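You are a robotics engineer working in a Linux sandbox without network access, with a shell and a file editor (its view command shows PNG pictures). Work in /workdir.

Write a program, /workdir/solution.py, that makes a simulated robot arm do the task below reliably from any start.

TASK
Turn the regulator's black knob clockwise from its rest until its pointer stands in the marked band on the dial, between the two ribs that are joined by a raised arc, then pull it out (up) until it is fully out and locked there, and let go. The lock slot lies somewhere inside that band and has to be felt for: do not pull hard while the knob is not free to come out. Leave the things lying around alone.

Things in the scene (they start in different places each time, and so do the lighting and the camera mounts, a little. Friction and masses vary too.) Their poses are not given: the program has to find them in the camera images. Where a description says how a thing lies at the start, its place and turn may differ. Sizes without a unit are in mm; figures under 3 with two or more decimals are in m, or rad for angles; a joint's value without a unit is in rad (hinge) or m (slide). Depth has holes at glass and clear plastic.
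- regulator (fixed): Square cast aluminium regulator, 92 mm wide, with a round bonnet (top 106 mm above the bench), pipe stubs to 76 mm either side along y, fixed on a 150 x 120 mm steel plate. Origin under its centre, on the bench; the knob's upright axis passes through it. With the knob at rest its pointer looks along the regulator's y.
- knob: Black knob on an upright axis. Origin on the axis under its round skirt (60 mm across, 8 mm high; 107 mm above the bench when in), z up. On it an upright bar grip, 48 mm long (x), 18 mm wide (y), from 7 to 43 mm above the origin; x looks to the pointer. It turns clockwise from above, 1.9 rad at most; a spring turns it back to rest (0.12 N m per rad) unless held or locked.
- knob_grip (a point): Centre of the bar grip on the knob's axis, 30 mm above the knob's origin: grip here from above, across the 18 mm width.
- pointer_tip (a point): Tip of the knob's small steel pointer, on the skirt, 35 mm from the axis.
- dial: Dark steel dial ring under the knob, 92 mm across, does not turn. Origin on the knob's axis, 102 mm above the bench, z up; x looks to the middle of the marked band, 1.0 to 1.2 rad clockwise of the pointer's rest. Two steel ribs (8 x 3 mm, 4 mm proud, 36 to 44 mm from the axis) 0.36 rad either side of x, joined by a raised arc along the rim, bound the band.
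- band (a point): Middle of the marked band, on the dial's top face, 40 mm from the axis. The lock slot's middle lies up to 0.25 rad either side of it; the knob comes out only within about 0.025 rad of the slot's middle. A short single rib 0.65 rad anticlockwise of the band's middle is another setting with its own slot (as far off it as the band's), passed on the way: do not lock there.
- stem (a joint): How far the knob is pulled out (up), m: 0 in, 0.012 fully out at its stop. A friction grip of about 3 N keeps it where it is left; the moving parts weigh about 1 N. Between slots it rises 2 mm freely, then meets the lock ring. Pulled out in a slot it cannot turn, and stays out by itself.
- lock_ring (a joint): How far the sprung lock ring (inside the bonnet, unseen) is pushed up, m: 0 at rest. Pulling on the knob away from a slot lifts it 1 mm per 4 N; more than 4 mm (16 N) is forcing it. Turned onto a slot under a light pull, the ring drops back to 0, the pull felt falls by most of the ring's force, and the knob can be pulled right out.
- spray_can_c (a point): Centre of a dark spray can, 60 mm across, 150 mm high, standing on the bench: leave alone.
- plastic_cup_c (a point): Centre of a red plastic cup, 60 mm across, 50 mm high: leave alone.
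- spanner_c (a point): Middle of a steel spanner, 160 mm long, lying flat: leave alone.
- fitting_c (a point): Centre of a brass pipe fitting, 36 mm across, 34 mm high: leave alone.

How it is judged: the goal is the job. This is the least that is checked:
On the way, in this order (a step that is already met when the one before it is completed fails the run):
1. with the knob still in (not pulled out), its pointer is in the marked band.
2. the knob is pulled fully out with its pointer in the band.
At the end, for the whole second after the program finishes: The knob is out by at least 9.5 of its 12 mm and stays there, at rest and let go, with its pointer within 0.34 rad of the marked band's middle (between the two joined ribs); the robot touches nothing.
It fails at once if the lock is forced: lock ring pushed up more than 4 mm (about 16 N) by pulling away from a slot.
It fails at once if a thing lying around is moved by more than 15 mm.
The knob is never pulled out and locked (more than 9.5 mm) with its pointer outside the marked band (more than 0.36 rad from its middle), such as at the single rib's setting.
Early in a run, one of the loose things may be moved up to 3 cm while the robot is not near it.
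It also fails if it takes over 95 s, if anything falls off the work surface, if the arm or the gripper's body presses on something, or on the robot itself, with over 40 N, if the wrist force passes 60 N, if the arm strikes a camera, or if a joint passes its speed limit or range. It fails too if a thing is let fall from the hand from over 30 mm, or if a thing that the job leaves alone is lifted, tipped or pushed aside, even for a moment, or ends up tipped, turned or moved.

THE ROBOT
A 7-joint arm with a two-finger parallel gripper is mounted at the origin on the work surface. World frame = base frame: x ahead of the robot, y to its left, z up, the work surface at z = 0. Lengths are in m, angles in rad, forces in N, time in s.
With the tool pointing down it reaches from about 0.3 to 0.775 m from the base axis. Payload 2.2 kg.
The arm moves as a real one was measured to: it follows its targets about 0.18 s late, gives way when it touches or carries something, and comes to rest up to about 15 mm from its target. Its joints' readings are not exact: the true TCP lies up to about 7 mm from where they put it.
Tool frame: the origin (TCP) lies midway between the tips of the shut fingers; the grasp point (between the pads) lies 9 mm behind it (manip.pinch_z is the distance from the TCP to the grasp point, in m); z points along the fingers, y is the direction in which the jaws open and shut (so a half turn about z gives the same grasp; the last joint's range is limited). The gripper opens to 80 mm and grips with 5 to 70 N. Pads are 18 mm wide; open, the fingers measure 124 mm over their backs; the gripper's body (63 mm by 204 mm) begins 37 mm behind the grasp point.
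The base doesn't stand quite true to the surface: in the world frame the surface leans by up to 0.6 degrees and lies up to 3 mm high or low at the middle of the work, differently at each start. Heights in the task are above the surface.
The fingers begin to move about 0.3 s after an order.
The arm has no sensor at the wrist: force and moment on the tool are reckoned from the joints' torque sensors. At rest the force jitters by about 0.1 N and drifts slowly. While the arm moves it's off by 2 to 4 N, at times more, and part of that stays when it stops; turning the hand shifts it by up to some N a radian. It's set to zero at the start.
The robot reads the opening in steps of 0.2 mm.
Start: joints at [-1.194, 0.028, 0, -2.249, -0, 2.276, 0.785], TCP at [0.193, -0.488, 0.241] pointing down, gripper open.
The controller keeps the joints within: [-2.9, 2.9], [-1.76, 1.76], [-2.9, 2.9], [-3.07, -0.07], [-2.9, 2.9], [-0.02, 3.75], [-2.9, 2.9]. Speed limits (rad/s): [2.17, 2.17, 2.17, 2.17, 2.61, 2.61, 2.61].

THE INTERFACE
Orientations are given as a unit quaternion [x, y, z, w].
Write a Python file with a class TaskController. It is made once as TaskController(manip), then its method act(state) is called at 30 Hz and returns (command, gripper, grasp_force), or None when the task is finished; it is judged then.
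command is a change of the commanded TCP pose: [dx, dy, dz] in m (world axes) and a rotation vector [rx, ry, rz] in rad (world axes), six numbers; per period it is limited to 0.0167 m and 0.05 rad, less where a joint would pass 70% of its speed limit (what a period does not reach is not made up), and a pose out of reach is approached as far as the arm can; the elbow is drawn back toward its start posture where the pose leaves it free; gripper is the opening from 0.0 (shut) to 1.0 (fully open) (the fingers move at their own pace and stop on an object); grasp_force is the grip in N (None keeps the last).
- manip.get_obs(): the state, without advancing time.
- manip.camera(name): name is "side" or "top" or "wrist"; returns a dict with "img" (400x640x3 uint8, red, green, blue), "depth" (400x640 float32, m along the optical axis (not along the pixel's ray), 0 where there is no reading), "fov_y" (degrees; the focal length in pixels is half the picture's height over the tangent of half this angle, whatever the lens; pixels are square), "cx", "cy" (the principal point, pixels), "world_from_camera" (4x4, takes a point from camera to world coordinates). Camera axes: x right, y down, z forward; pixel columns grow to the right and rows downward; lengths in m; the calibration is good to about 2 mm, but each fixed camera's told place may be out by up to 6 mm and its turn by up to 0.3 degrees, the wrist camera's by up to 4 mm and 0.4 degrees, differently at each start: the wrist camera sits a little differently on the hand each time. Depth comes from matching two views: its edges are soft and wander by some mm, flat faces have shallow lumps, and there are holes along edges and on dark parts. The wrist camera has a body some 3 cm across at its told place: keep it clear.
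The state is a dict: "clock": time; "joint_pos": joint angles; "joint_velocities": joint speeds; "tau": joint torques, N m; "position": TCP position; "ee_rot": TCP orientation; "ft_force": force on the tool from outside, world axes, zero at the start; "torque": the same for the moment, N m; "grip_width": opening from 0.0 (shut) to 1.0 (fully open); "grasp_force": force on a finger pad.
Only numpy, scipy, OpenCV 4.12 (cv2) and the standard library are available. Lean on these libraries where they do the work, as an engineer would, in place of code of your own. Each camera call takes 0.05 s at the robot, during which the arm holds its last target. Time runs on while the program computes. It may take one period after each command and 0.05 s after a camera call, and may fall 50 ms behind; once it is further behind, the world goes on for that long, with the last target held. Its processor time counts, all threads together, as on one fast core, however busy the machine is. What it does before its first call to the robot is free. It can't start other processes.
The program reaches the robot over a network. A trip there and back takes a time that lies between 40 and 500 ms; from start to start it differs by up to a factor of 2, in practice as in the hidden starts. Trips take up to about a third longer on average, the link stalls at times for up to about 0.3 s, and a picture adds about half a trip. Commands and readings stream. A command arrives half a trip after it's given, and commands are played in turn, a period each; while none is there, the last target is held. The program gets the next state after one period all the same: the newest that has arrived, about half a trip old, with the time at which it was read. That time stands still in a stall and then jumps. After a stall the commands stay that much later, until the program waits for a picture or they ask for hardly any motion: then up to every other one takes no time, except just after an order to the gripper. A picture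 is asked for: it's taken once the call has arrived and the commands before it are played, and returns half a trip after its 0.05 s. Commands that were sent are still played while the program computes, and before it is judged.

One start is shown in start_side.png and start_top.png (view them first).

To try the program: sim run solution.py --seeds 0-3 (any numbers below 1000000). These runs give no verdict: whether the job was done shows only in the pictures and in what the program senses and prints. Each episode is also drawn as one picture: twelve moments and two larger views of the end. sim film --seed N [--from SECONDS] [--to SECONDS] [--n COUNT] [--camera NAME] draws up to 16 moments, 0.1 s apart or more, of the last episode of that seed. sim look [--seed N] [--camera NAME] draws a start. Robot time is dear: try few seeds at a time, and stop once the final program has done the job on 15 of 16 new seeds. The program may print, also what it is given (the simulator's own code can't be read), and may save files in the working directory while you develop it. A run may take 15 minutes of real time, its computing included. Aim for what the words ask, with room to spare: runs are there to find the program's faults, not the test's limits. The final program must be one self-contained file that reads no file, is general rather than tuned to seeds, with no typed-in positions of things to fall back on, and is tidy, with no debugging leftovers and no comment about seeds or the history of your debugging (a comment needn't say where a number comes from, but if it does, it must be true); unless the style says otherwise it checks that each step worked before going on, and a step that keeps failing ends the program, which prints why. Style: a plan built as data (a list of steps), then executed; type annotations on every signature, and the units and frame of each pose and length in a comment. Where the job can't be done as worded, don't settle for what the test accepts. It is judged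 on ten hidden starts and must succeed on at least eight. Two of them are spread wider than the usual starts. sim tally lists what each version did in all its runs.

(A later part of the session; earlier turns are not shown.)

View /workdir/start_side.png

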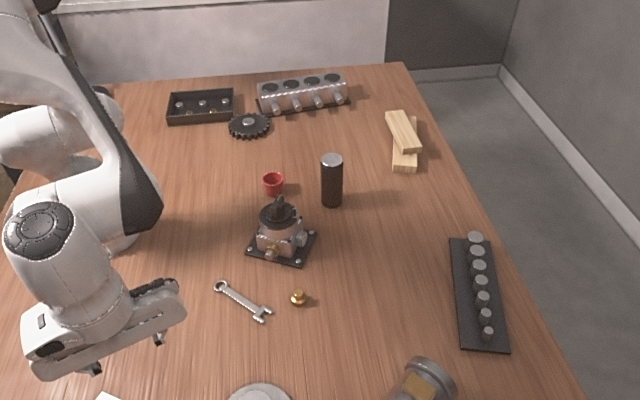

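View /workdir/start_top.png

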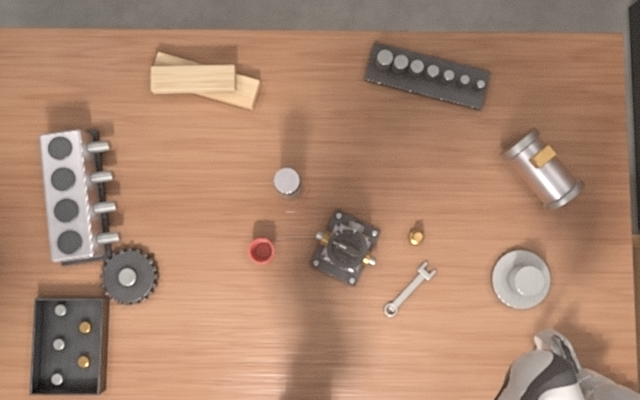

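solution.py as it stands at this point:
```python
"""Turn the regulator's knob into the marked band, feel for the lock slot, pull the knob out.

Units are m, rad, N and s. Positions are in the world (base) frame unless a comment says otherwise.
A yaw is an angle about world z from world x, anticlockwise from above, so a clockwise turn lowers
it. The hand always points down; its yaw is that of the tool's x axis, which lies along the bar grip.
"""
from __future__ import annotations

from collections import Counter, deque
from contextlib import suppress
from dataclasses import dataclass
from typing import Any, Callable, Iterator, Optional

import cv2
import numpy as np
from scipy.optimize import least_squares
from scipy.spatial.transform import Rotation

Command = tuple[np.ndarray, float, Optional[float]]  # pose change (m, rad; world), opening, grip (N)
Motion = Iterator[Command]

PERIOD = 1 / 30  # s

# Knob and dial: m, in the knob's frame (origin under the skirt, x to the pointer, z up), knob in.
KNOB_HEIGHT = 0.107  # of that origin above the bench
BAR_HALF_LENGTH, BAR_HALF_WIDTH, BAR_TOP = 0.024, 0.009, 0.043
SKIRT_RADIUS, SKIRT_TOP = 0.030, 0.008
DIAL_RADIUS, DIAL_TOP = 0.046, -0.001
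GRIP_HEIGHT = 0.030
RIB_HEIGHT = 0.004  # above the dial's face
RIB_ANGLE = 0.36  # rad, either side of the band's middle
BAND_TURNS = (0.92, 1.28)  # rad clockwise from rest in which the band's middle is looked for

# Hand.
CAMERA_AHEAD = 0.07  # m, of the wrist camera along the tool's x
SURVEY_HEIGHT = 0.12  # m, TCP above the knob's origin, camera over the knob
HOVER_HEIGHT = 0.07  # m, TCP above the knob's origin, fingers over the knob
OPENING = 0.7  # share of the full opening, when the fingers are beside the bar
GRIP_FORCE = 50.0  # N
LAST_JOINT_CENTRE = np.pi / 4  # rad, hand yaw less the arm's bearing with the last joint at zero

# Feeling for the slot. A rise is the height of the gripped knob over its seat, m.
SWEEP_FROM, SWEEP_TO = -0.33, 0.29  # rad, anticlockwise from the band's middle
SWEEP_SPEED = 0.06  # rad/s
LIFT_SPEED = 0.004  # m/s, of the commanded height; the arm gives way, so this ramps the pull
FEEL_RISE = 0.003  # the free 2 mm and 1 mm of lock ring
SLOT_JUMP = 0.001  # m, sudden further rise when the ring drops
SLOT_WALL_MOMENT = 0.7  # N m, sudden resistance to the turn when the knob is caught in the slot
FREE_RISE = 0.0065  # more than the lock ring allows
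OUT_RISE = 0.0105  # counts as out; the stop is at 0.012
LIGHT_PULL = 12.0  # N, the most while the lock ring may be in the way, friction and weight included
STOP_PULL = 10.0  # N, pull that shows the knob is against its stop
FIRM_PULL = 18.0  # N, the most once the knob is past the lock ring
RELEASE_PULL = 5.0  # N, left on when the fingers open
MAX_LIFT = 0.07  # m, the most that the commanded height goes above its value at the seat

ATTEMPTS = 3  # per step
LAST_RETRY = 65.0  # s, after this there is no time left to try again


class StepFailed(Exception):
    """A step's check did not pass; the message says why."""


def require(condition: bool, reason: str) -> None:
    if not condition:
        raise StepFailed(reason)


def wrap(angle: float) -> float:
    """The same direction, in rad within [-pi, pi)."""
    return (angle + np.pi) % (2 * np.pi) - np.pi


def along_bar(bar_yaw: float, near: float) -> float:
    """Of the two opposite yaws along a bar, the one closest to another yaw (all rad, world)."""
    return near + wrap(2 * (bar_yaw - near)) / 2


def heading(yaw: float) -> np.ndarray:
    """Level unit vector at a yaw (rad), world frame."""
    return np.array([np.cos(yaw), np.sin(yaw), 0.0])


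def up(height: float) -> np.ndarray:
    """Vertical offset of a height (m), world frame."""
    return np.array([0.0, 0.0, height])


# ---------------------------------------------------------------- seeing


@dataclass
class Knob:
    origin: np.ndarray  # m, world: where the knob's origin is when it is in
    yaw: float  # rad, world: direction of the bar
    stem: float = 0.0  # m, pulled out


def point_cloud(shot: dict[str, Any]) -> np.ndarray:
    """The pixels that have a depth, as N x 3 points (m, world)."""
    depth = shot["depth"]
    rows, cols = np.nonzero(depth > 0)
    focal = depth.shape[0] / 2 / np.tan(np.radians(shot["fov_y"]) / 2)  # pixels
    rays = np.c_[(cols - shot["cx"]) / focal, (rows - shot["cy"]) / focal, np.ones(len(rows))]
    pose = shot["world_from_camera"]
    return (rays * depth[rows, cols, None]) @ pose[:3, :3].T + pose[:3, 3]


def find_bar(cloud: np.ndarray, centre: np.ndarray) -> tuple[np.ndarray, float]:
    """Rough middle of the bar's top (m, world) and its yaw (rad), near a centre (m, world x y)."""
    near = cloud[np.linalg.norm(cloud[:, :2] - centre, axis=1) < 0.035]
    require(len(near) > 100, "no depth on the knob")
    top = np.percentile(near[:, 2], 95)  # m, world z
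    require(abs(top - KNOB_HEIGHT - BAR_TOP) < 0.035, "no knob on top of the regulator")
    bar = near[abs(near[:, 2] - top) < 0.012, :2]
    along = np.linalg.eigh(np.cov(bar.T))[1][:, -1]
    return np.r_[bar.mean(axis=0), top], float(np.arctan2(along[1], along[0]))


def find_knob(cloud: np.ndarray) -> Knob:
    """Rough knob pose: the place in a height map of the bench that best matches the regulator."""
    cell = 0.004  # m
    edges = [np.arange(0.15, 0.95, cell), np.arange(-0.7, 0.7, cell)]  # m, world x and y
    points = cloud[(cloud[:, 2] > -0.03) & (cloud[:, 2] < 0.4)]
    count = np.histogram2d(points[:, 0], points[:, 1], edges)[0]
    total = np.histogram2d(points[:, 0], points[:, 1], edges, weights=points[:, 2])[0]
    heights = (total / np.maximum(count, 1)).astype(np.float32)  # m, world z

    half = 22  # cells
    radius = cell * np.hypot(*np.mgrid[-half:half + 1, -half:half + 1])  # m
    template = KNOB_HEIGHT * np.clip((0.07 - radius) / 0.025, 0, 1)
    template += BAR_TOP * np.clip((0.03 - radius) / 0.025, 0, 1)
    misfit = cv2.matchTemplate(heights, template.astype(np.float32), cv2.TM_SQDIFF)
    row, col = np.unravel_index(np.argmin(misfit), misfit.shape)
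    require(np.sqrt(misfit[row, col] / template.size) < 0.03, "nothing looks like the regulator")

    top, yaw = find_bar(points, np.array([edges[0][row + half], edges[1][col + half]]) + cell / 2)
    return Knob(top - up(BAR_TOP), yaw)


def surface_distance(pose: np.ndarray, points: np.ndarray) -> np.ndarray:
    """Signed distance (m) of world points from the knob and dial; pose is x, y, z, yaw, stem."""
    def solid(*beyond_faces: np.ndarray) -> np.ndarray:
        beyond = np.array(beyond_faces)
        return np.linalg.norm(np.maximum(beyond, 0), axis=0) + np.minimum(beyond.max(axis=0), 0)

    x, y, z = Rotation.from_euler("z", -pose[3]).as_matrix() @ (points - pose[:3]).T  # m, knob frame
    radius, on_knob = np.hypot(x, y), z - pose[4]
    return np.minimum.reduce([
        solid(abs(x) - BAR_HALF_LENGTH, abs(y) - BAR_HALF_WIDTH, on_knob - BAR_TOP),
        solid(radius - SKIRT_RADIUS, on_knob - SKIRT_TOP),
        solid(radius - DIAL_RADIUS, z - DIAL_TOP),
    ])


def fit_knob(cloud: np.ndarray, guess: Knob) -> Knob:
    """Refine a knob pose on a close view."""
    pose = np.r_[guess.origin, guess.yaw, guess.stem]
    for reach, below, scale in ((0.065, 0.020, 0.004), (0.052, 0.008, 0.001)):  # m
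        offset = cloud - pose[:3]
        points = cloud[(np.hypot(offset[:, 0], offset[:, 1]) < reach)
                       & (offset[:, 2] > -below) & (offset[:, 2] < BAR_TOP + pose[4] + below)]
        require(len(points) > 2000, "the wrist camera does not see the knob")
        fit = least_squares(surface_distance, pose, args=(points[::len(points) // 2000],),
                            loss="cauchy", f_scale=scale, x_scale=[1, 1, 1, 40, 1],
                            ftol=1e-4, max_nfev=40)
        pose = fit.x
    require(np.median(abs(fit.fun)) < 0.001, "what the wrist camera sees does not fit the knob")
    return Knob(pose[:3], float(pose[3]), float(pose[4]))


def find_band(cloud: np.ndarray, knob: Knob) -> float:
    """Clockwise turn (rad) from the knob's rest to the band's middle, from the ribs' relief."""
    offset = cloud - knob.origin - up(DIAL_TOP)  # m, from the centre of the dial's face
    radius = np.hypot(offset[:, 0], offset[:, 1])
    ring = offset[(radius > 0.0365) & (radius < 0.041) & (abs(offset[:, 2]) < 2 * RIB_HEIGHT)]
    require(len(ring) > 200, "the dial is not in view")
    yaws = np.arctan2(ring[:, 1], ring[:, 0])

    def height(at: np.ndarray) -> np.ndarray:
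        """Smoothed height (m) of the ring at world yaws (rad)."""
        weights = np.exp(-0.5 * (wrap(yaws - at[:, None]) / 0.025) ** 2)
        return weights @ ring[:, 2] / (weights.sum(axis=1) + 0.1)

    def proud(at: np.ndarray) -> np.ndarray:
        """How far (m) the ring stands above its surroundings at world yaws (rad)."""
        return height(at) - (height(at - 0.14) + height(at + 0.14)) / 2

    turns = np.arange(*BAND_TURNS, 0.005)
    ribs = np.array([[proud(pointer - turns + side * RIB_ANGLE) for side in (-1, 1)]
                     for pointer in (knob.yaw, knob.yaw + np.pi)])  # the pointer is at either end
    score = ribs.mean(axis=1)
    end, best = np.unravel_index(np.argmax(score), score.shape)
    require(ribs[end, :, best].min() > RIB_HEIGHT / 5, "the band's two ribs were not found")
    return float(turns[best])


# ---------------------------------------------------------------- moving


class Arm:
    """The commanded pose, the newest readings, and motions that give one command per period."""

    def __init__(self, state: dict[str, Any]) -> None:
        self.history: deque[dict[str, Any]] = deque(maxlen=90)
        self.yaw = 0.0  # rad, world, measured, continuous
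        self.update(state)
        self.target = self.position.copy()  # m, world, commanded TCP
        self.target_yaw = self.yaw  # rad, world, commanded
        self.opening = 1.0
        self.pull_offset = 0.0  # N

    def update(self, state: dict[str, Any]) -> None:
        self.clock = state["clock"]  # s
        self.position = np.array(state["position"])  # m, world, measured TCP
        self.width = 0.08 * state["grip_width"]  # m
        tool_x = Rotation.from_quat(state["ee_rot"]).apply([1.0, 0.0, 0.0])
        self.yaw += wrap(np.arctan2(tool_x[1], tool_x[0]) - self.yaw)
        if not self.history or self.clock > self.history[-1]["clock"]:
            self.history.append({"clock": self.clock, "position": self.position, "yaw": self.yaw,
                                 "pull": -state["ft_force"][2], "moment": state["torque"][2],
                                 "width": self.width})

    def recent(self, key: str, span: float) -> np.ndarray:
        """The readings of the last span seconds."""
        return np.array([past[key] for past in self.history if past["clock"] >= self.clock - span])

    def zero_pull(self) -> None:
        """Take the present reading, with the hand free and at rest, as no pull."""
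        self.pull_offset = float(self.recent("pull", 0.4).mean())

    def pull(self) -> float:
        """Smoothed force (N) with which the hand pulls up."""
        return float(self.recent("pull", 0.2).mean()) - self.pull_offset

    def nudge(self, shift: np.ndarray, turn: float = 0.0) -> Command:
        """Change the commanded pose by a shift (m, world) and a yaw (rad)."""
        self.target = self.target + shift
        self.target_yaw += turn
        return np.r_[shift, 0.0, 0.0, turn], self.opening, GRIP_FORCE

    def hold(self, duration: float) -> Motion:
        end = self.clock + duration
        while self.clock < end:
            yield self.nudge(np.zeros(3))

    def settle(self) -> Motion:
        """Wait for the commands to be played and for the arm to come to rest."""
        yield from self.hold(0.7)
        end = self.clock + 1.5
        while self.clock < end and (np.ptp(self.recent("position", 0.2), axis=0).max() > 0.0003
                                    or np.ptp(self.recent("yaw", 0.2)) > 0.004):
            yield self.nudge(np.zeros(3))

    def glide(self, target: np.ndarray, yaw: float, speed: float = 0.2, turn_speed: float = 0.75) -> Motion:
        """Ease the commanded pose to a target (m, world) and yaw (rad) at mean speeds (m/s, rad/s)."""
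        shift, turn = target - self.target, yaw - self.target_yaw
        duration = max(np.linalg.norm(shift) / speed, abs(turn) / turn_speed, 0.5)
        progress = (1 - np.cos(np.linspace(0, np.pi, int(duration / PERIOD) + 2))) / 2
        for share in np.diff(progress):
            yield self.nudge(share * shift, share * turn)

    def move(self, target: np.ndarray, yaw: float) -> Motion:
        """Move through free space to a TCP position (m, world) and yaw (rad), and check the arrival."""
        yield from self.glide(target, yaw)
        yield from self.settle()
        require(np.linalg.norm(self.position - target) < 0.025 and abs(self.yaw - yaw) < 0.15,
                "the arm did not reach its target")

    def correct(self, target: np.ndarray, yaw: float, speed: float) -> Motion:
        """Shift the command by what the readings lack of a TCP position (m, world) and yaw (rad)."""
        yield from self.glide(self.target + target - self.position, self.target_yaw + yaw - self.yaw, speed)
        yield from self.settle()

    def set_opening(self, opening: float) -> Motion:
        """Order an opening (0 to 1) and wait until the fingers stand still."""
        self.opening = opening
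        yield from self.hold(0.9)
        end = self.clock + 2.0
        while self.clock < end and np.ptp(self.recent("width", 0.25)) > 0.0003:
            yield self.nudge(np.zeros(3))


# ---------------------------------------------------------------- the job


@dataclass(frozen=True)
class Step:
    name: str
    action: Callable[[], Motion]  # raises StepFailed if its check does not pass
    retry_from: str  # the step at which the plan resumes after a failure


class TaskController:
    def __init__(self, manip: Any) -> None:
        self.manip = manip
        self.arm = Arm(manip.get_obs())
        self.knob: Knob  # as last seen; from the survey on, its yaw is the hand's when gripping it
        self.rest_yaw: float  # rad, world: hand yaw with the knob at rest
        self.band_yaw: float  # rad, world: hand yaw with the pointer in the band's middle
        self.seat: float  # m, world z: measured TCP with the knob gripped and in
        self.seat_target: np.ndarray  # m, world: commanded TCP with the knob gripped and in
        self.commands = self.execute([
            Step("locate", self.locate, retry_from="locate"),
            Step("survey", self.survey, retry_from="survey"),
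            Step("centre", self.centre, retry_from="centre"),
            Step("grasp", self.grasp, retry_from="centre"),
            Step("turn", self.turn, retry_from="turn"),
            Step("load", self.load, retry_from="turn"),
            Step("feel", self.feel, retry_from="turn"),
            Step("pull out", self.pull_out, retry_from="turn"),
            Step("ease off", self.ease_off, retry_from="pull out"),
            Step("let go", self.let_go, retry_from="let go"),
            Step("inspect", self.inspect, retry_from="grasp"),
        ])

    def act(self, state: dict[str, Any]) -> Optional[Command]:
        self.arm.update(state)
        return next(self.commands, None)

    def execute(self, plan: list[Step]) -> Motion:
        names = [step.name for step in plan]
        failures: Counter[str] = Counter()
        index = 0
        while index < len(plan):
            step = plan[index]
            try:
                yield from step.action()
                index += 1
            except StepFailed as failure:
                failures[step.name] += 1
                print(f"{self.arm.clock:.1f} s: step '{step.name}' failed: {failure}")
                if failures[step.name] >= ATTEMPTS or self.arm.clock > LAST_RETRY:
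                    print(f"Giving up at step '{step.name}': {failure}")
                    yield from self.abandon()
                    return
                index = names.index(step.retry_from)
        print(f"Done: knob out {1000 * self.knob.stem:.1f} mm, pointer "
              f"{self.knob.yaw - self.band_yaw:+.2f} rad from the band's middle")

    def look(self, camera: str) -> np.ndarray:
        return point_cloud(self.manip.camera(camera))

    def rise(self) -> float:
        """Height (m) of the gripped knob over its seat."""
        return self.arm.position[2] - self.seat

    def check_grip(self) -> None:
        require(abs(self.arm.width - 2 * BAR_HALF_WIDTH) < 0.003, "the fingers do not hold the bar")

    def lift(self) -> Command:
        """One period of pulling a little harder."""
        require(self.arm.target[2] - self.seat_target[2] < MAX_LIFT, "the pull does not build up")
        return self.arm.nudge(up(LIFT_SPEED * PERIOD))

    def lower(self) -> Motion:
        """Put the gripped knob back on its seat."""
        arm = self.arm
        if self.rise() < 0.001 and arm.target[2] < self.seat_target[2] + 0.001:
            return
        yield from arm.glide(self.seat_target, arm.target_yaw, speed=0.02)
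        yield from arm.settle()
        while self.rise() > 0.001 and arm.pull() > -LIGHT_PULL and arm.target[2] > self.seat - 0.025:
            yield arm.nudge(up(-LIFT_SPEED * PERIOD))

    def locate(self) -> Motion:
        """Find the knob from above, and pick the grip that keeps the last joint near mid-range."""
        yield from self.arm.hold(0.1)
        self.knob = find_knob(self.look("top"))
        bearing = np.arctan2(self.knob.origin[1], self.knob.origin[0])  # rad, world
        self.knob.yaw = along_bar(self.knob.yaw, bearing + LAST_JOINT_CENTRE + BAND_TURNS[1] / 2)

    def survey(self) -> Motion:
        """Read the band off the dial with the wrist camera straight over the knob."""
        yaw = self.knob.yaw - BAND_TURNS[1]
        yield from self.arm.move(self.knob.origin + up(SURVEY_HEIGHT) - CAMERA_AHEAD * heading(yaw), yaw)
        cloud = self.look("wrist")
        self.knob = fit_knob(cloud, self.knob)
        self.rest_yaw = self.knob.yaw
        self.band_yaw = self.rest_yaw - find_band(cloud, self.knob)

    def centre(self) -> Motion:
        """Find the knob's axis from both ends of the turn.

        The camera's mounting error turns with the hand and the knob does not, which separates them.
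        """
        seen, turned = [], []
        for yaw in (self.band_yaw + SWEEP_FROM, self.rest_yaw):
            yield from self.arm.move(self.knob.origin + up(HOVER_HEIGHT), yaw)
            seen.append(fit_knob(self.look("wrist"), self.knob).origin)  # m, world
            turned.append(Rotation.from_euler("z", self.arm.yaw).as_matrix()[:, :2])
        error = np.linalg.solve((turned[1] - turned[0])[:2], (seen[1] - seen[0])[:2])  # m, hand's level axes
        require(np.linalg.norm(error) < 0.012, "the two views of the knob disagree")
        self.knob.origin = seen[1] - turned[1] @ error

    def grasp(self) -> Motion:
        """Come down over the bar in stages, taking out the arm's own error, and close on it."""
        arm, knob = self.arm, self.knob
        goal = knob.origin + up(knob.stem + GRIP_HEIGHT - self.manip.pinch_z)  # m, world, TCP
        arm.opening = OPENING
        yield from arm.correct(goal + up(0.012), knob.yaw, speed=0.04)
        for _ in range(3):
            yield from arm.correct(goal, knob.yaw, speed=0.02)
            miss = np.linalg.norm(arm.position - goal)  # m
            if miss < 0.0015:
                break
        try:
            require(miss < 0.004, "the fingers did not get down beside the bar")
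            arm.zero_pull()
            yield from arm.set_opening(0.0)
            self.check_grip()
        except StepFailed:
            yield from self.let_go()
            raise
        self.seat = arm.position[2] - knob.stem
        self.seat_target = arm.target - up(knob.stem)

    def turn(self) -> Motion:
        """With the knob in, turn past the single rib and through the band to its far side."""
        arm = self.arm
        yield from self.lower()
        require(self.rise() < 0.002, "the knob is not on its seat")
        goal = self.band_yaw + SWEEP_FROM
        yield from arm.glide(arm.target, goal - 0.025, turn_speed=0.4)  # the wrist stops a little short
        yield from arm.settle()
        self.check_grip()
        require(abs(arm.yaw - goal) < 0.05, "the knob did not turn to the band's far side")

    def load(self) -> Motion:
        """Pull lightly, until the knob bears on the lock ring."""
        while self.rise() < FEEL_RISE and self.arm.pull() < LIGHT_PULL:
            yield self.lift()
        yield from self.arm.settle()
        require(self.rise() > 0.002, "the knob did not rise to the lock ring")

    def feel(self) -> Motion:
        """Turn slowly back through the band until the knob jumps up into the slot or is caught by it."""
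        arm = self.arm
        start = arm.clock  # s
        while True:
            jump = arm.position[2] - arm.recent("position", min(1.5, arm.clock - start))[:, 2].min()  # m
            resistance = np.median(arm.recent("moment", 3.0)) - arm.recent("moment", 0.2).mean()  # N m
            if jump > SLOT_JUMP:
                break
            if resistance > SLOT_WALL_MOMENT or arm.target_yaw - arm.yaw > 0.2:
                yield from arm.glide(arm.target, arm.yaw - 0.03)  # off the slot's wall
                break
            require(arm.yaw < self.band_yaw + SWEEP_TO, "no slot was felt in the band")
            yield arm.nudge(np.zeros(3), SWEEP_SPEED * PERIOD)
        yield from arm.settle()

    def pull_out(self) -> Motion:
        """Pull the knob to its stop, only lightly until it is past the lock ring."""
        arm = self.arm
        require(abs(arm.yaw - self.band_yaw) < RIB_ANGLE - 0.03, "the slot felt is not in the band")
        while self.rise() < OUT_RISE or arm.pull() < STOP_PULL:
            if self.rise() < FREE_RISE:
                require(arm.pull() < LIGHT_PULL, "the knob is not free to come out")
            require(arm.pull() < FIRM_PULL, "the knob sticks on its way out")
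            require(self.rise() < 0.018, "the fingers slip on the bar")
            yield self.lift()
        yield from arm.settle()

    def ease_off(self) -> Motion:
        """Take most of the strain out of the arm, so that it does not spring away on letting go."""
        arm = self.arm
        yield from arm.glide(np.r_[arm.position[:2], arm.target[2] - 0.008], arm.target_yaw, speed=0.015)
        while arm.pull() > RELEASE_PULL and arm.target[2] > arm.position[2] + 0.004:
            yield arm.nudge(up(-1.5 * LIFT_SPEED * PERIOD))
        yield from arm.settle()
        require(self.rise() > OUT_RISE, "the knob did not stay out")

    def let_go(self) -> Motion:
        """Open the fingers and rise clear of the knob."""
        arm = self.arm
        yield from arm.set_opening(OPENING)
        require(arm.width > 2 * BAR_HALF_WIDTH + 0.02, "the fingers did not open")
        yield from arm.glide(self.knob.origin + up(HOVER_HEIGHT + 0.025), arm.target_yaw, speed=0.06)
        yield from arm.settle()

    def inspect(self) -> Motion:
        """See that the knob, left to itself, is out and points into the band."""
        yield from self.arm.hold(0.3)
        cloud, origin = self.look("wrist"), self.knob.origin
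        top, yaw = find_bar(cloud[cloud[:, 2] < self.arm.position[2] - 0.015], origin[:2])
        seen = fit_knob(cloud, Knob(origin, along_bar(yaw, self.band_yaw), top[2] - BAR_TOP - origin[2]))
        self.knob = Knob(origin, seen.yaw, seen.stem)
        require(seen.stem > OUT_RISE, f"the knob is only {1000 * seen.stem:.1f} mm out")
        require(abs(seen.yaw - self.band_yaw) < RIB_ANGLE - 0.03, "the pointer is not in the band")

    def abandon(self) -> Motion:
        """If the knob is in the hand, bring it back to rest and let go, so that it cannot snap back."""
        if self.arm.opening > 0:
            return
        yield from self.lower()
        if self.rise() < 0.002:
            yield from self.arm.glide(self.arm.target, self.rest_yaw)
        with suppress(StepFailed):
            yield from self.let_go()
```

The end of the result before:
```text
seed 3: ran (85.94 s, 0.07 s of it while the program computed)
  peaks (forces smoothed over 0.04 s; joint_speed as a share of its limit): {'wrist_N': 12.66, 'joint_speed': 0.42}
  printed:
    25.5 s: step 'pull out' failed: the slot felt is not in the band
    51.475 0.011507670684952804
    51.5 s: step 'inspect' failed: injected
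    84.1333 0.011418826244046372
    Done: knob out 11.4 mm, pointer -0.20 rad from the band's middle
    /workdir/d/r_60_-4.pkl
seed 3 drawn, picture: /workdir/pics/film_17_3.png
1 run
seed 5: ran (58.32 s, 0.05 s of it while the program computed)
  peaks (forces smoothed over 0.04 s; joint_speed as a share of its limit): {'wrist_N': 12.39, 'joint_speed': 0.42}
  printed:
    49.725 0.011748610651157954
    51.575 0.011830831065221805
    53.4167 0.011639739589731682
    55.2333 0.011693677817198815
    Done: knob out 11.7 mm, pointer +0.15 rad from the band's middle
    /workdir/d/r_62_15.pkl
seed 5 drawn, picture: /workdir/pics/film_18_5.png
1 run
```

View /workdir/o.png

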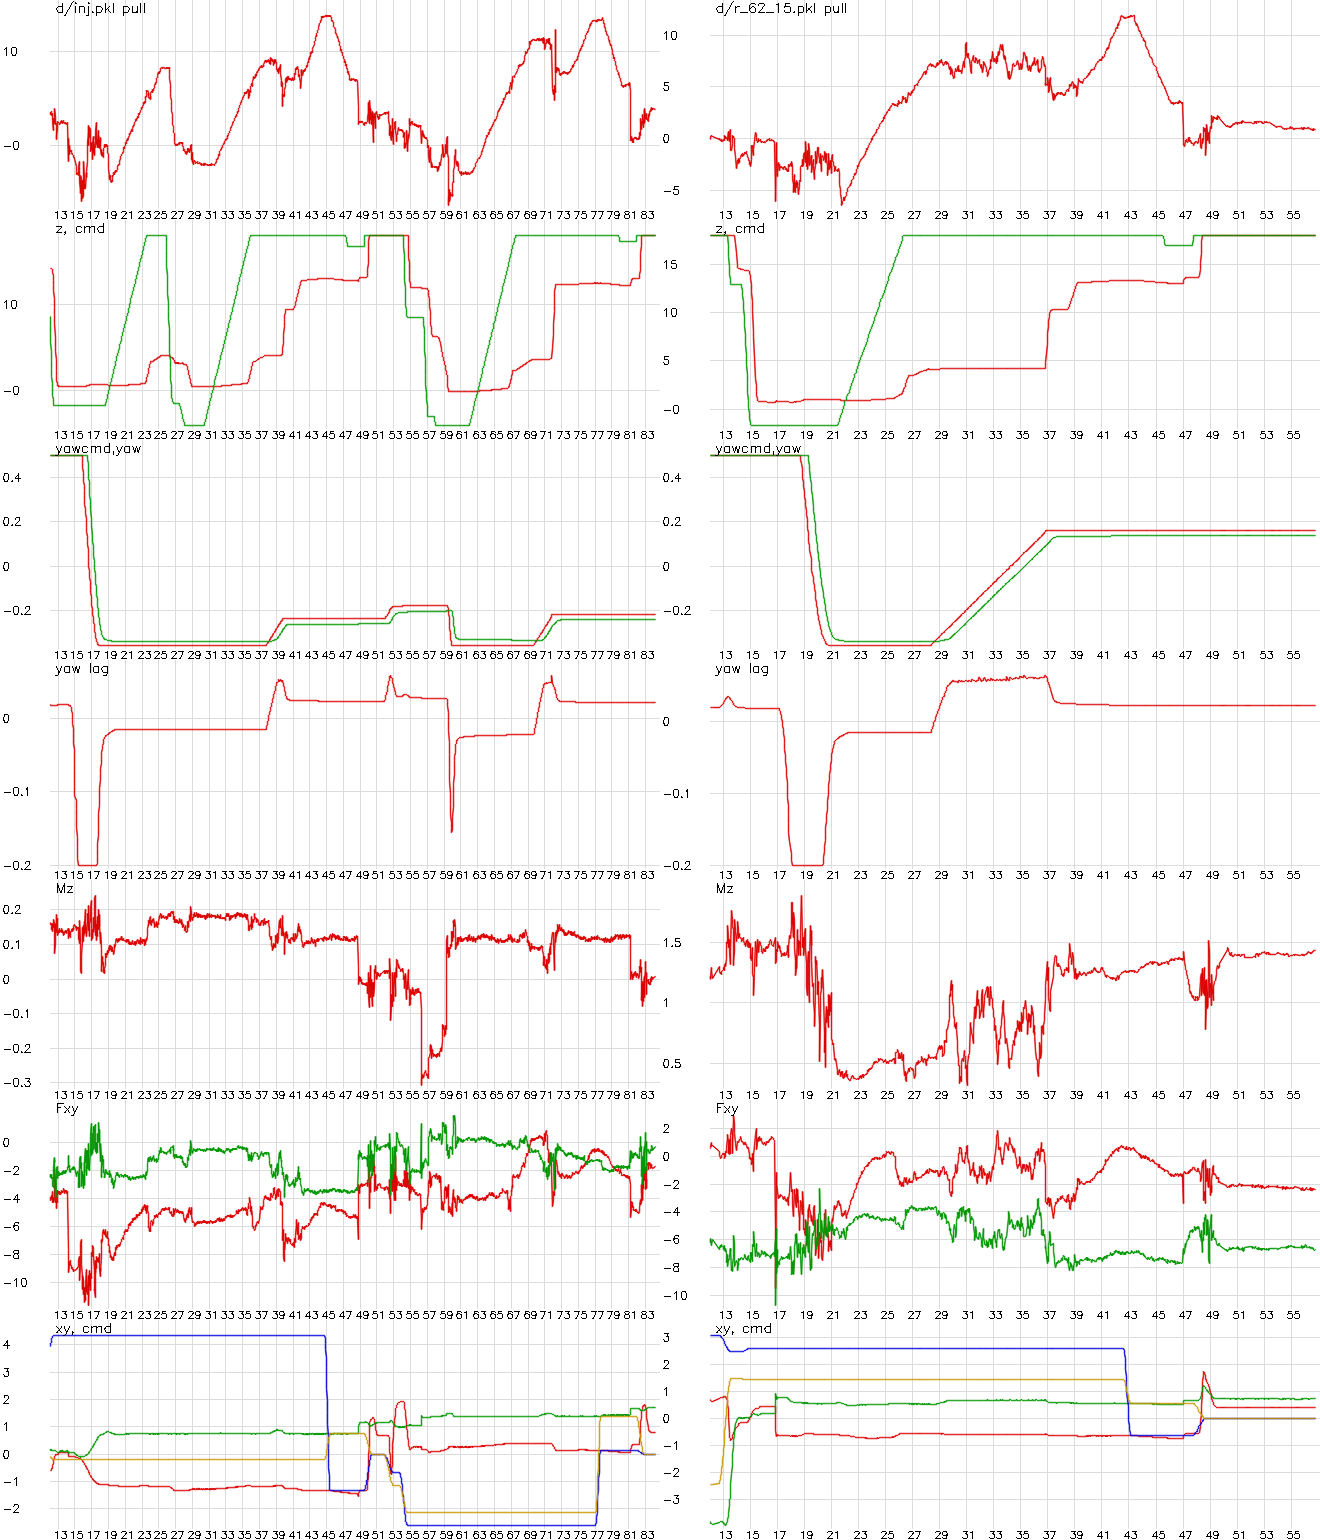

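```bash
cd /workdir; python3 - <<'E'
s=open('solution.py').read()
def rep(a,b):
    global s
    assert s.count(a)==1,a
    s=s.replace(a,b)
rep("SLOT_WALL_MOMENT = 0.7","SLOT_WALL_MOMENT = 1.2")
rep("LAST_RETRY = 65.0","LAST_RETRY = 62.0")
rep('''            Step("inspect", self.inspect, retry_from="grasp"),
''','''            Step("inspect", self.inspect, retry_from="inspect"),
            Step("confirm", self.confirm, retry_from="grasp"),
''')
rep('''        """See that the knob, left to itself, is out and points into the band."""
''','''        """Measure how the knob stands when left to itself."""
''')
rep('''        require(seen.stem > OUT_RISE, f"the knob is only {1000 * seen.stem:.1f} mm out")
        require(abs(seen.yaw - self.band_yaw) < RIB_ANGLE - 0.03, "the pointer is not in the band")
''','''
    def confirm(self) -> Motion:
        """The knob must have been seen out and pointing into the band."""
        require(self.knob.stem > OUT_RISE, f"the knob is only {1000 * self.knob.stem:.1f} mm out")
        require(abs(self.knob.yaw - self.band_yaw) < IN_BAND, "the pointer is not in the band")
        yield from self.arm.hold(0.1)
''')
rep("< RIB_ANGLE - 0.03,","< IN_BAND,")
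rep("BAND_TURNS = (","IN_BAND = 0.33  # rad, either side of the band's middle: counts as between the ribs\nBAND_TURNS = (")
open('solution.py','w').write(s)
E
cat > t2.py <<'E'
import pickle,glob,numpy as np
src=open('solution.py').read()
src=src.replace('    require(np.sqrt(misfit','    m2=misfit.copy(); m2[max(row-15,0):row+15,max(col-15,0):col+15]=1e9; print("top",np.sqrt(np.array([misfit[row,col],m2.min()])/template.size).round(4),end=" ")\n    require(np.sqrt(misfit')
src=src.replace('    require(np.median(abs(fit.fun','    print("fit %.2f n=%d"%(np.median(abs(fit.fun))*1e3,len(points)),end=" ")\n    require(np.median(abs(fit.fun')
src=src.replace('    require(ribs[end','    print("ribs",(ribs[end,:,best]*1e3).round(1),"other %.1f"%(score[1-end].max()*1e3),len(ring),end=" ")\n    require(ribs[end')
open('sdbg.py','w').write(src)
from sdbg import *
for f in sorted(glob.glob('d/r_*')):
    S=pickle.load(open(f,'rb'))['shots']; k=find_knob(point_cloud(S[0][1])); c=point_cloud(S[1][1]); k=fit_knob(c,k); a=find_band(c,k)
    for n,s in S[2:4]: fit_knob(point_cloud(s),k)
    print(round(a,3)); 
k.yaw+=np.pi; print(find_band(c,k))
E
python3 t2.py; cat solution.py
```

```text
top [0.0157 0.0368] fit 0.61 n=16648 ribs [2.4 2.1] other 0.1 2856 fit 0.47 n=17931 fit 0.55 n=18369 1.05
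top [0.0148 0.0354] fit 0.58 n=17785 ribs [2.4 3. ] other 0.2 2899 fit 0.46 n=18590 fit 0.48 n=18380 1.14
top [0.0166 0.037 ] fit 0.57 n=16716 ribs [3.7 3.1] other 0.2 2867 fit 0.45 n=18218 fit 0.49 n=18487 1.005
top [0.0161 0.036 ] fit 0.57 n=16780 ribs [2.8 2.8] other 0.1 2929 fit 0.44 n=18277 fit 0.54 n=18991 1.125
top [0.0166 0.0354] fit 0.65 n=16782 ribs [3.3 2.8] other 0.1 2875 fit 0.51 n=18386 fit 0.59 n=19059 0.975
top [0.0182 0.0367] fit 0.58 n=17010 ribs [3.3 2.7] other 0.3 2952 fit 0.46 n=17577 fit 0.53 n=19224 1.09
ribs [3.3 2.7] other 0.3 2952 1.0900000000000003
"""Turn the regulator's knob into the marked band, feel for the lock slot, pull the knob out.

Units are m, rad, N and s. Positions are in the world (base) frame unless a comment says otherwise.
A yaw is an angle about world z from world x, anticlockwise from above, so a clockwise turn lowers
it. The hand always points down; its yaw is that of the tool's x axis, which lies along the bar grip.
"""
from __future__ import annotations

from collections import Counter, deque
from contextlib import suppress
from dataclasses import dataclass
from typing import Any, Callable, Iterator, Optional

import cv2
import numpy as np
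from scipy.optimize import least_squares
from scipy.spatial.transform import Rotation

Command = tuple[np.ndarray, float, Optional[float]]  # pose change (m, rad; world), opening, grip (N)
Motion = Iterator[Command]

PERIOD = 1 / 30  # s

# Knob and dial: m, in the knob's frame (origin under the skirt, x to the pointer, z up), knob in.
KNOB_HEIGHT = 0.107  # of that origin above the bench
BAR_HALF_LENGTH, BAR_HALF_WIDTH, BAR_TOP = 0.024, 0.009, 0.043
SKIRT_RADIUS, SKIRT_TOP = 0.030, 0.008
DIAL_RADIUS, DIAL_TOP = 0.046, -0.001
GRIP_HEIGHT = 0.030
RIB_HEIGHT = 0.004  # above the dial's face
RIB_ANGLE = 0.36  # rad, either side of the band's middle
IN_BAND = 0.33  # rad, either side of the band's middle: counts as between the ribs
BAND_TURNS = (0.92, 1.28)  # rad clockwise from rest in which the band's middle is looked for

# Hand.
CAMERA_AHEAD = 0.07  # m, of the wrist camera along the tool's x
SURVEY_HEIGHT = 0.12  # m, TCP above the knob's origin, camera over the knob
HOVER_HEIGHT = 0.07  # m, TCP above the knob's origin, fingers over the knob
OPENING = 0.7  # share of the full opening, when the fingers are beside the bar
GRIP_FORCE = 50.0  # N
LAST_JOINT_CENTRE = np.pi / 4  # rad, hand yaw less the arm's bearing with the last joint at zero

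# Feeling for the slot. A rise is the height of the gripped knob over its seat, m.
SWEEP_FROM, SWEEP_TO = -0.33, 0.29  # rad, anticlockwise from the band's middle
SWEEP_SPEED = 0.06  # rad/s
LIFT_SPEED = 0.004  # m/s, of the commanded height; the arm gives way, so this ramps the pull
FEEL_RISE = 0.003  # the free 2 mm and 1 mm of lock ring
SLOT_JUMP = 0.001  # m, sudden further rise when the ring drops
SLOT_WALL_MOMENT = 1.2  # N m, sudden resistance to the turn when the knob is caught in the slot
FREE_RISE = 0.0065  # more than the lock ring allows
OUT_RISE = 0.0105  # counts as out; the stop is at 0.012
LIGHT_PULL = 12.0  # N, the most while the lock ring may be in the way, friction and weight included
STOP_PULL = 10.0  # N, pull that shows the knob is against its stop
FIRM_PULL = 18.0  # N, the most once the knob is past the lock ring
RELEASE_PULL = 5.0  # N, left on when the fingers open
MAX_LIFT = 0.07  # m, the most that the commanded height goes above its value at the seat

ATTEMPTS = 3  # per step
LAST_RETRY = 62.0  # s, after this there is no time left to try again


class StepFailed(Exception):
    """A step's check did not pass; the message says why."""


def require(condition: bool, reason: str) -> None:
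    if not condition:
        raise StepFailed(reason)


def wrap(angle: float) -> float:
    """The same direction, in rad within [-pi, pi)."""
    return (angle + np.pi) % (2 * np.pi) - np.pi


def along_bar(bar_yaw: float, near: float) -> float:
    """Of the two opposite yaws along a bar, the one closest to another yaw (all rad, world)."""
    return near + wrap(2 * (bar_yaw - near)) / 2


def heading(yaw: float) -> np.ndarray:
    """Level unit vector at a yaw (rad), world frame."""
    return np.array([np.cos(yaw), np.sin(yaw), 0.0])


def up(height: float) -> np.ndarray:
    """Vertical offset of a height (m), world frame."""
    return np.array([0.0, 0.0, height])


# ---------------------------------------------------------------- seeing


@dataclass
class Knob:
    origin: np.ndarray  # m, world: where the knob's origin is when it is in
    yaw: float  # rad, world: direction of the bar
    stem: float = 0.0  # m, pulled out


def point_cloud(shot: dict[str, Any]) -> np.ndarray:
    """The pixels that have a depth, as N x 3 points (m, world)."""
    depth = shot["depth"]
    rows, cols = np.nonzero(depth > 0)
    focal = depth.shape[0] / 2 / np.tan(np.radians(shot["fov_y"]) / 2)  # pixels
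    rays = np.c_[(cols - shot["cx"]) / focal, (rows - shot["cy"]) / focal, np.ones(len(rows))]
    pose = shot["world_from_camera"]
    return (rays * depth[rows, cols, None]) @ pose[:3, :3].T + pose[:3, 3]


def find_bar(cloud: np.ndarray, centre: np.ndarray) -> tuple[np.ndarray, float]:
    """Rough middle of the bar's top (m, world) and its yaw (rad), near a centre (m, world x y)."""
    near = cloud[np.linalg.norm(cloud[:, :2] - centre, axis=1) < 0.035]
    require(len(near) > 100, "no depth on the knob")
    top = np.percentile(near[:, 2], 95)  # m, world z
    require(abs(top - KNOB_HEIGHT - BAR_TOP) < 0.035, "no knob on top of the regulator")
    bar = near[abs(near[:, 2] - top) < 0.012, :2]
    along = np.linalg.eigh(np.cov(bar.T))[1][:, -1]
    return np.r_[bar.mean(axis=0), top], float(np.arctan2(along[1], along[0]))


def find_knob(cloud: np.ndarray) -> Knob:
    """Rough knob pose: the place in a height map of the bench that best matches the regulator."""
    cell = 0.004  # m
    edges = [np.arange(0.15, 0.95, cell), np.arange(-0.7, 0.7, cell)]  # m, world x and y
    points = cloud[(cloud[:, 2] > -0.03) & (cloud[:, 2] < 0.4)]
    count = np.histogram2d(points[:, 0], points[:, 1], edges)[0]
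    total = np.histogram2d(points[:, 0], points[:, 1], edges, weights=points[:, 2])[0]
    heights = (total / np.maximum(count, 1)).astype(np.float32)  # m, world z

    half = 22  # cells
    radius = cell * np.hypot(*np.mgrid[-half:half + 1, -half:half + 1])  # m
    template = KNOB_HEIGHT * np.clip((0.07 - radius) / 0.025, 0, 1)
    template += BAR_TOP * np.clip((0.03 - radius) / 0.025, 0, 1)
    misfit = cv2.matchTemplate(heights, template.astype(np.float32), cv2.TM_SQDIFF)
    row, col = np.unravel_index(np.argmin(misfit), misfit.shape)
    require(np.sqrt(misfit[row, col] / template.size) < 0.03, "nothing looks like the regulator")

    top, yaw = find_bar(points, np.array([edges[0][row + half], edges[1][col + half]]) + cell / 2)
    return Knob(top - up(BAR_TOP), yaw)


def surface_distance(pose: np.ndarray, points: np.ndarray) -> np.ndarray:
    """Signed distance (m) of world points from the knob and dial; pose is x, y, z, yaw, stem."""
    def solid(*beyond_faces: np.ndarray) -> np.ndarray:
        beyond = np.array(beyond_faces)
        return np.linalg.norm(np.maximum(beyond, 0), axis=0) + np.minimum(beyond.max(axis=0), 0)

    x, y, z = Rotation.from_euler("z", -pose[3]).as_matrix() @ (points - pose[:3]).T  # m, knob frame
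    radius, on_knob = np.hypot(x, y), z - pose[4]
    return np.minimum.reduce([
        solid(abs(x) - BAR_HALF_LENGTH, abs(y) - BAR_HALF_WIDTH, on_knob - BAR_TOP),
        solid(radius - SKIRT_RADIUS, on_knob - SKIRT_TOP),
        solid(radius - DIAL_RADIUS, z - DIAL_TOP),
    ])


def fit_knob(cloud: np.ndarray, guess: Knob) -> Knob:
    """Refine a knob pose on a close view."""
    pose = np.r_[guess.origin, guess.yaw, guess.stem]
    for reach, below, scale in ((0.065, 0.020, 0.004), (0.052, 0.008, 0.001)):  # m
        offset = cloud - pose[:3]
        points = cloud[(np.hypot(offset[:, 0], offset[:, 1]) < reach)
                       & (offset[:, 2] > -below) & (offset[:, 2] < BAR_TOP + pose[4] + below)]
        require(len(points) > 2000, "the wrist camera does not see the knob")
        fit = least_squares(surface_distance, pose, args=(points[::len(points) // 2000],),
                            loss="cauchy", f_scale=scale, x_scale=[1, 1, 1, 40, 1],
                            ftol=1e-4, max_nfev=40)
        pose = fit.x
    require(np.median(abs(fit.fun)) < 0.001, "what the wrist camera sees does not fit the knob")
    return Knob(pose[:3], float(pose[3]), float(pose[4]))


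def find_band(cloud: np.ndarray, knob: Knob) -> float:
    """Clockwise turn (rad) from the knob's rest to the band's middle, from the ribs' relief."""
    offset = cloud - knob.origin - up(DIAL_TOP)  # m, from the centre of the dial's face
    radius = np.hypot(offset[:, 0], offset[:, 1])
    ring = offset[(radius > 0.0365) & (radius < 0.041) & (abs(offset[:, 2]) < 2 * RIB_HEIGHT)]
    require(len(ring) > 200, "the dial is not in view")
    yaws = np.arctan2(ring[:, 1], ring[:, 0])

    def height(at: np.ndarray) -> np.ndarray:
        """Smoothed height (m) of the ring at world yaws (rad)."""
        weights = np.exp(-0.5 * (wrap(yaws - at[:, None]) / 0.025) ** 2)
        return weights @ ring[:, 2] / (weights.sum(axis=1) + 0.1)

    def proud(at: np.ndarray) -> np.ndarray:
        """How far (m) the ring stands above its surroundings at world yaws (rad)."""
        return height(at) - (height(at - 0.14) + height(at + 0.14)) / 2

    turns = np.arange(*BAND_TURNS, 0.005)
    ribs = np.array([[proud(pointer - turns + side * RIB_ANGLE) for side in (-1, 1)]
                     for pointer in (knob.yaw, knob.yaw + np.pi)])  # the pointer is at either end
    score = ribs.mean(axis=1)
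    end, best = np.unravel_index(np.argmax(score), score.shape)
    require(ribs[end, :, best].min() > RIB_HEIGHT / 5, "the band's two ribs were not found")
    return float(turns[best])


# ---------------------------------------------------------------- moving


class Arm:
    """The commanded pose, the newest readings, and motions that give one command per period."""

    def __init__(self, state: dict[str, Any]) -> None:
        self.history: deque[dict[str, Any]] = deque(maxlen=90)
        self.yaw = 0.0  # rad, world, measured, continuous
        self.update(state)
        self.target = self.position.copy()  # m, world, commanded TCP
        self.target_yaw = self.yaw  # rad, world, commanded
        self.opening = 1.0
        self.pull_offset = 0.0  # N

    def update(self, state: dict[str, Any]) -> None:
        self.clock = state["clock"]  # s
        self.position = np.array(state["position"])  # m, world, measured TCP
        self.width = 0.08 * state["grip_width"]  # m
        tool_x = Rotation.from_quat(state["ee_rot"]).apply([1.0, 0.0, 0.0])
        self.yaw += wrap(np.arctan2(tool_x[1], tool_x[0]) - self.yaw)
        if not self.history or self.clock > self.history[-1]["clock"]:
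            self.history.append({"clock": self.clock, "position": self.position, "yaw": self.yaw,
                                 "pull": -state["ft_force"][2], "moment": state["torque"][2],
                                 "width": self.width})

    def recent(self, key: str, span: float) -> np.ndarray:
        """The readings of the last span seconds."""
        return np.array([past[key] for past in self.history if past["clock"] >= self.clock - span])

    def zero_pull(self) -> None:
        """Take the present reading, with the hand free and at rest, as no pull."""
        self.pull_offset = float(self.recent("pull", 0.4).mean())

    def pull(self) -> float:
        """Smoothed force (N) with which the hand pulls up."""
        return float(self.recent("pull", 0.2).mean()) - self.pull_offset

    def nudge(self, shift: np.ndarray, turn: float = 0.0) -> Command:
        """Change the commanded pose by a shift (m, world) and a yaw (rad)."""
        self.target = self.target + shift
        self.target_yaw += turn
        return np.r_[shift, 0.0, 0.0, turn], self.opening, GRIP_FORCE

    def hold(self, duration: float) -> Motion:
        end = self.clock + duration
        while self.clock < end:
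            yield self.nudge(np.zeros(3))

    def settle(self) -> Motion:
        """Wait for the commands to be played and for the arm to come to rest."""
        yield from self.hold(0.7)
        end = self.clock + 1.5
        while self.clock < end and (np.ptp(self.recent("position", 0.2), axis=0).max() > 0.0003
                                    or np.ptp(self.recent("yaw", 0.2)) > 0.004):
            yield self.nudge(np.zeros(3))

    def glide(self, target: np.ndarray, yaw: float, speed: float = 0.2, turn_speed: float = 0.75) -> Motion:
        """Ease the commanded pose to a target (m, world) and yaw (rad) at mean speeds (m/s, rad/s)."""
        shift, turn = target - self.target, yaw - self.target_yaw
        duration = max(np.linalg.norm(shift) / speed, abs(turn) / turn_speed, 0.5)
        progress = (1 - np.cos(np.linspace(0, np.pi, int(duration / PERIOD) + 2))) / 2
        for share in np.diff(progress):
            yield self.nudge(share * shift, share * turn)

    def move(self, target: np.ndarray, yaw: float) -> Motion:
        """Move through free space to a TCP position (m, world) and yaw (rad), and check the arrival."""
        yield from self.glide(target, yaw)
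        yield from self.settle()
        require(np.linalg.norm(self.position - target) < 0.025 and abs(self.yaw - yaw) < 0.15,
                "the arm did not reach its target")

    def correct(self, target: np.ndarray, yaw: float, speed: float) -> Motion:
        """Shift the command by what the readings lack of a TCP position (m, world) and yaw (rad)."""
        yield from self.glide(self.target + target - self.position, self.target_yaw + yaw - self.yaw, speed)
        yield from self.settle()

    def set_opening(self, opening: float) -> Motion:
        """Order an opening (0 to 1) and wait until the fingers stand still."""
        self.opening = opening
        yield from self.hold(0.9)
        end = self.clock + 2.0
        while self.clock < end and np.ptp(self.recent("width", 0.25)) > 0.0003:
            yield self.nudge(np.zeros(3))


# ---------------------------------------------------------------- the job


@dataclass(frozen=True)
class Step:
    name: str
    action: Callable[[], Motion]  # raises StepFailed if its check does not pass
    retry_from: str  # the step at which the plan resumes after a failure


class TaskController:
    def __init__(self, manip: Any) -> None:
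        self.manip = manip
        self.arm = Arm(manip.get_obs())
        self.knob: Knob  # as last seen; from the survey on, its yaw is the hand's when gripping it
        self.rest_yaw: float  # rad, world: hand yaw with the knob at rest
        self.band_yaw: float  # rad, world: hand yaw with the pointer in the band's middle
        self.seat: float  # m, world z: measured TCP with the knob gripped and in
        self.seat_target: np.ndarray  # m, world: commanded TCP with the knob gripped and in
        self.commands = self.execute([
            Step("locate", self.locate, retry_from="locate"),
            Step("survey", self.survey, retry_from="survey"),
            Step("centre", self.centre, retry_from="centre"),
            Step("grasp", self.grasp, retry_from="centre"),
            Step("turn", self.turn, retry_from="turn"),
            Step("load", self.load, retry_from="turn"),
            Step("feel", self.feel, retry_from="turn"),
            Step("pull out", self.pull_out, retry_from="turn"),
            Step("ease off", self.ease_off, retry_from="pull out"),
            Step("let go", self.let_go, retry_from="let go"),
            Step("inspect", self.inspect, retry_from="inspect"),
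            Step("confirm", self.confirm, retry_from="grasp"),
        ])

    def act(self, state: dict[str, Any]) -> Optional[Command]:
        self.arm.update(state)
        return next(self.commands, None)

    def execute(self, plan: list[Step]) -> Motion:
        names = [step.name for step in plan]
        failures: Counter[str] = Counter()
        index = 0
        while index < len(plan):
            step = plan[index]
            try:
                yield from step.action()
                index += 1
            except StepFailed as failure:
                failures[step.name] += 1
                print(f"{self.arm.clock:.1f} s: step '{step.name}' failed: {failure}")
                if failures[step.name] >= ATTEMPTS or self.arm.clock > LAST_RETRY:
                    print(f"Giving up at step '{step.name}': {failure}")
                    yield from self.abandon()
                    return
                index = names.index(step.retry_from)
        print(f"Done: knob out {1000 * self.knob.stem:.1f} mm, pointer "
              f"{self.knob.yaw - self.band_yaw:+.2f} rad from the band's middle")

    def look(self, camera: str) -> np.ndarray:
        return point_cloud(self.manip.camera(camera))

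    def rise(self) -> float:
        """Height (m) of the gripped knob over its seat."""
        return self.arm.position[2] - self.seat

    def check_grip(self) -> None:
        require(abs(self.arm.width - 2 * BAR_HALF_WIDTH) < 0.003, "the fingers do not hold the bar")

    def lift(self) -> Command:
        """One period of pulling a little harder."""
        require(self.arm.target[2] - self.seat_target[2] < MAX_LIFT, "the pull does not build up")
        return self.arm.nudge(up(LIFT_SPEED * PERIOD))

    def lower(self) -> Motion:
        """Put the gripped knob back on its seat."""
        arm = self.arm
        if self.rise() < 0.001 and arm.target[2] < self.seat_target[2] + 0.001:
            return
        yield from arm.glide(self.seat_target, arm.target_yaw, speed=0.02)
        yield from arm.settle()
        while self.rise() > 0.001 and arm.pull() > -LIGHT_PULL and arm.target[2] > self.seat - 0.025:
            yield arm.nudge(up(-LIFT_SPEED * PERIOD))

    def locate(self) -> Motion:
        """Find the knob from above, and pick the grip that keeps the last joint near mid-range."""
        yield from self.arm.hold(0.1)
        self.knob = find_knob(self.look("top"))
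        bearing = np.arctan2(self.knob.origin[1], self.knob.origin[0])  # rad, world
        self.knob.yaw = along_bar(self.knob.yaw, bearing + LAST_JOINT_CENTRE + BAND_TURNS[1] / 2)

    def survey(self) -> Motion:
        """Read the band off the dial with the wrist camera straight over the knob."""
        yaw = self.knob.yaw - BAND_TURNS[1]
        yield from self.arm.move(self.knob.origin + up(SURVEY_HEIGHT) - CAMERA_AHEAD * heading(yaw), yaw)
        cloud = self.look("wrist")
        self.knob = fit_knob(cloud, self.knob)
        self.rest_yaw = self.knob.yaw
        self.band_yaw = self.rest_yaw - find_band(cloud, self.knob)

    def centre(self) -> Motion:
        """Find the knob's axis from both ends of the turn.

        The camera's mounting error turns with the hand and the knob does not, which separates them.
        """
        seen, turned = [], []
        for yaw in (self.band_yaw + SWEEP_FROM, self.rest_yaw):
            yield from self.arm.move(self.knob.origin + up(HOVER_HEIGHT), yaw)
            seen.append(fit_knob(self.look("wrist"), self.knob).origin)  # m, world
            turned.append(Rotation.from_euler("z", self.arm.yaw).as_matrix()[:, :2])
        error = np.linalg.solve((turned[1] - turned[0])[:2], (seen[1] - seen[0])[:2])  # m, hand's level axes
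        require(np.linalg.norm(error) < 0.012, "the two views of the knob disagree")
        self.knob.origin = seen[1] - turned[1] @ error

    def grasp(self) -> Motion:
        """Come down over the bar in stages, taking out the arm's own error, and close on it."""
        arm, knob = self.arm, self.knob
        goal = knob.origin + up(knob.stem + GRIP_HEIGHT - self.manip.pinch_z)  # m, world, TCP
        arm.opening = OPENING
        yield from arm.correct(goal + up(0.012), knob.yaw, speed=0.04)
        for _ in range(3):
            yield from arm.correct(goal, knob.yaw, speed=0.02)
            miss = np.linalg.norm(arm.position - goal)  # m
            if miss < 0.0015:
                break
        try:
            require(miss < 0.004, "the fingers did not get down beside the bar")
            arm.zero_pull()
            yield from arm.set_opening(0.0)
            self.check_grip()
        except StepFailed:
            yield from self.let_go()
            raise
        self.seat = arm.position[2] - knob.stem
        self.seat_target = arm.target - up(knob.stem)

    def turn(self) -> Motion:
        """With the knob in, turn past the single rib and through the band to its far side."""
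        arm = self.arm
        yield from self.lower()
        require(self.rise() < 0.002, "the knob is not on its seat")
        goal = self.band_yaw + SWEEP_FROM
        yield from arm.glide(arm.target, goal - 0.025, turn_speed=0.4)  # the wrist stops a little short
        yield from arm.settle()
        self.check_grip()
        require(abs(arm.yaw - goal) < 0.05, "the knob did not turn to the band's far side")

    def load(self) -> Motion:
        """Pull lightly, until the knob bears on the lock ring."""
        while self.rise() < FEEL_RISE and self.arm.pull() < LIGHT_PULL:
            yield self.lift()
        yield from self.arm.settle()
        require(self.rise() > 0.002, "the knob did not rise to the lock ring")

    def feel(self) -> Motion:
        """Turn slowly back through the band until the knob jumps up into the slot or is caught by it."""
        arm = self.arm
        start = arm.clock  # s
        while True:
            jump = arm.position[2] - arm.recent("position", min(1.5, arm.clock - start))[:, 2].min()  # m
            resistance = np.median(arm.recent("moment", 3.0)) - arm.recent("moment", 0.2).mean()  # N m
            if jump > SLOT_JUMP:
                break
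            if resistance > SLOT_WALL_MOMENT or arm.target_yaw - arm.yaw > 0.2:
                yield from arm.glide(arm.target, arm.yaw - 0.03)  # off the slot's wall
                break
            require(arm.yaw < self.band_yaw + SWEEP_TO, "no slot was felt in the band")
            yield arm.nudge(np.zeros(3), SWEEP_SPEED * PERIOD)
        yield from arm.settle()

    def pull_out(self) -> Motion:
        """Pull the knob to its stop, only lightly until it is past the lock ring."""
        arm = self.arm
        require(abs(arm.yaw - self.band_yaw) < IN_BAND, "the slot felt is not in the band")
        while self.rise() < OUT_RISE or arm.pull() < STOP_PULL:
            if self.rise() < FREE_RISE:
                require(arm.pull() < LIGHT_PULL, "the knob is not free to come out")
            require(arm.pull() < FIRM_PULL, "the knob sticks on its way out")
            require(self.rise() < 0.018, "the fingers slip on the bar")
            yield self.lift()
        yield from arm.settle()

    def ease_off(self) -> Motion:
        """Take most of the strain out of the arm, so that it does not spring away on letting go."""
        arm = self.arm
        yield from arm.glide(np.r_[arm.position[:2], arm.target[2] - 0.008], arm.target_yaw, speed=0.015)
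        while arm.pull() > RELEASE_PULL and arm.target[2] > arm.position[2] + 0.004:
            yield arm.nudge(up(-1.5 * LIFT_SPEED * PERIOD))
        yield from arm.settle()
        require(self.rise() > OUT_RISE, "the knob did not stay out")

    def let_go(self) -> Motion:
        """Open the fingers and rise clear of the knob."""
        arm = self.arm
        yield from arm.set_opening(OPENING)
        require(arm.width > 2 * BAR_HALF_WIDTH + 0.02, "the fingers did not open")
        yield from arm.glide(self.knob.origin + up(HOVER_HEIGHT + 0.025), arm.target_yaw, speed=0.06)
        yield from arm.settle()

    def inspect(self) -> Motion:
        """Measure how the knob stands when left to itself."""
        yield from self.arm.hold(0.3)
        cloud, origin = self.look("wrist"), self.knob.origin
        top, yaw = find_bar(cloud[cloud[:, 2] < self.arm.position[2] - 0.015], origin[:2])
        seen = fit_knob(cloud, Knob(origin, along_bar(yaw, self.band_yaw), top[2] - BAR_TOP - origin[2]))
        self.knob = Knob(origin, seen.yaw, seen.stem)

    def confirm(self) -> Motion:
        """The knob must have been seen out and pointing into the band."""
        require(self.knob.stem > OUT_RISE, f"the knob is only {1000 * self.knob.stem:.1f} mm out")
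        require(abs(self.knob.yaw - self.band_yaw) < IN_BAND, "the pointer is not in the band")
        yield from self.arm.hold(0.1)

    def abandon(self) -> Motion:
        """If the knob is in the hand, bring it back to rest and let go, so that it cannot snap back."""
        if self.arm.opening > 0:
            return
        yield from self.lower()
        if self.rise() < 0.002:
            yield from self.arm.glide(self.arm.target, self.rest_yaw)
        with suppress(StepFailed):
            yield from self.let_go()
```

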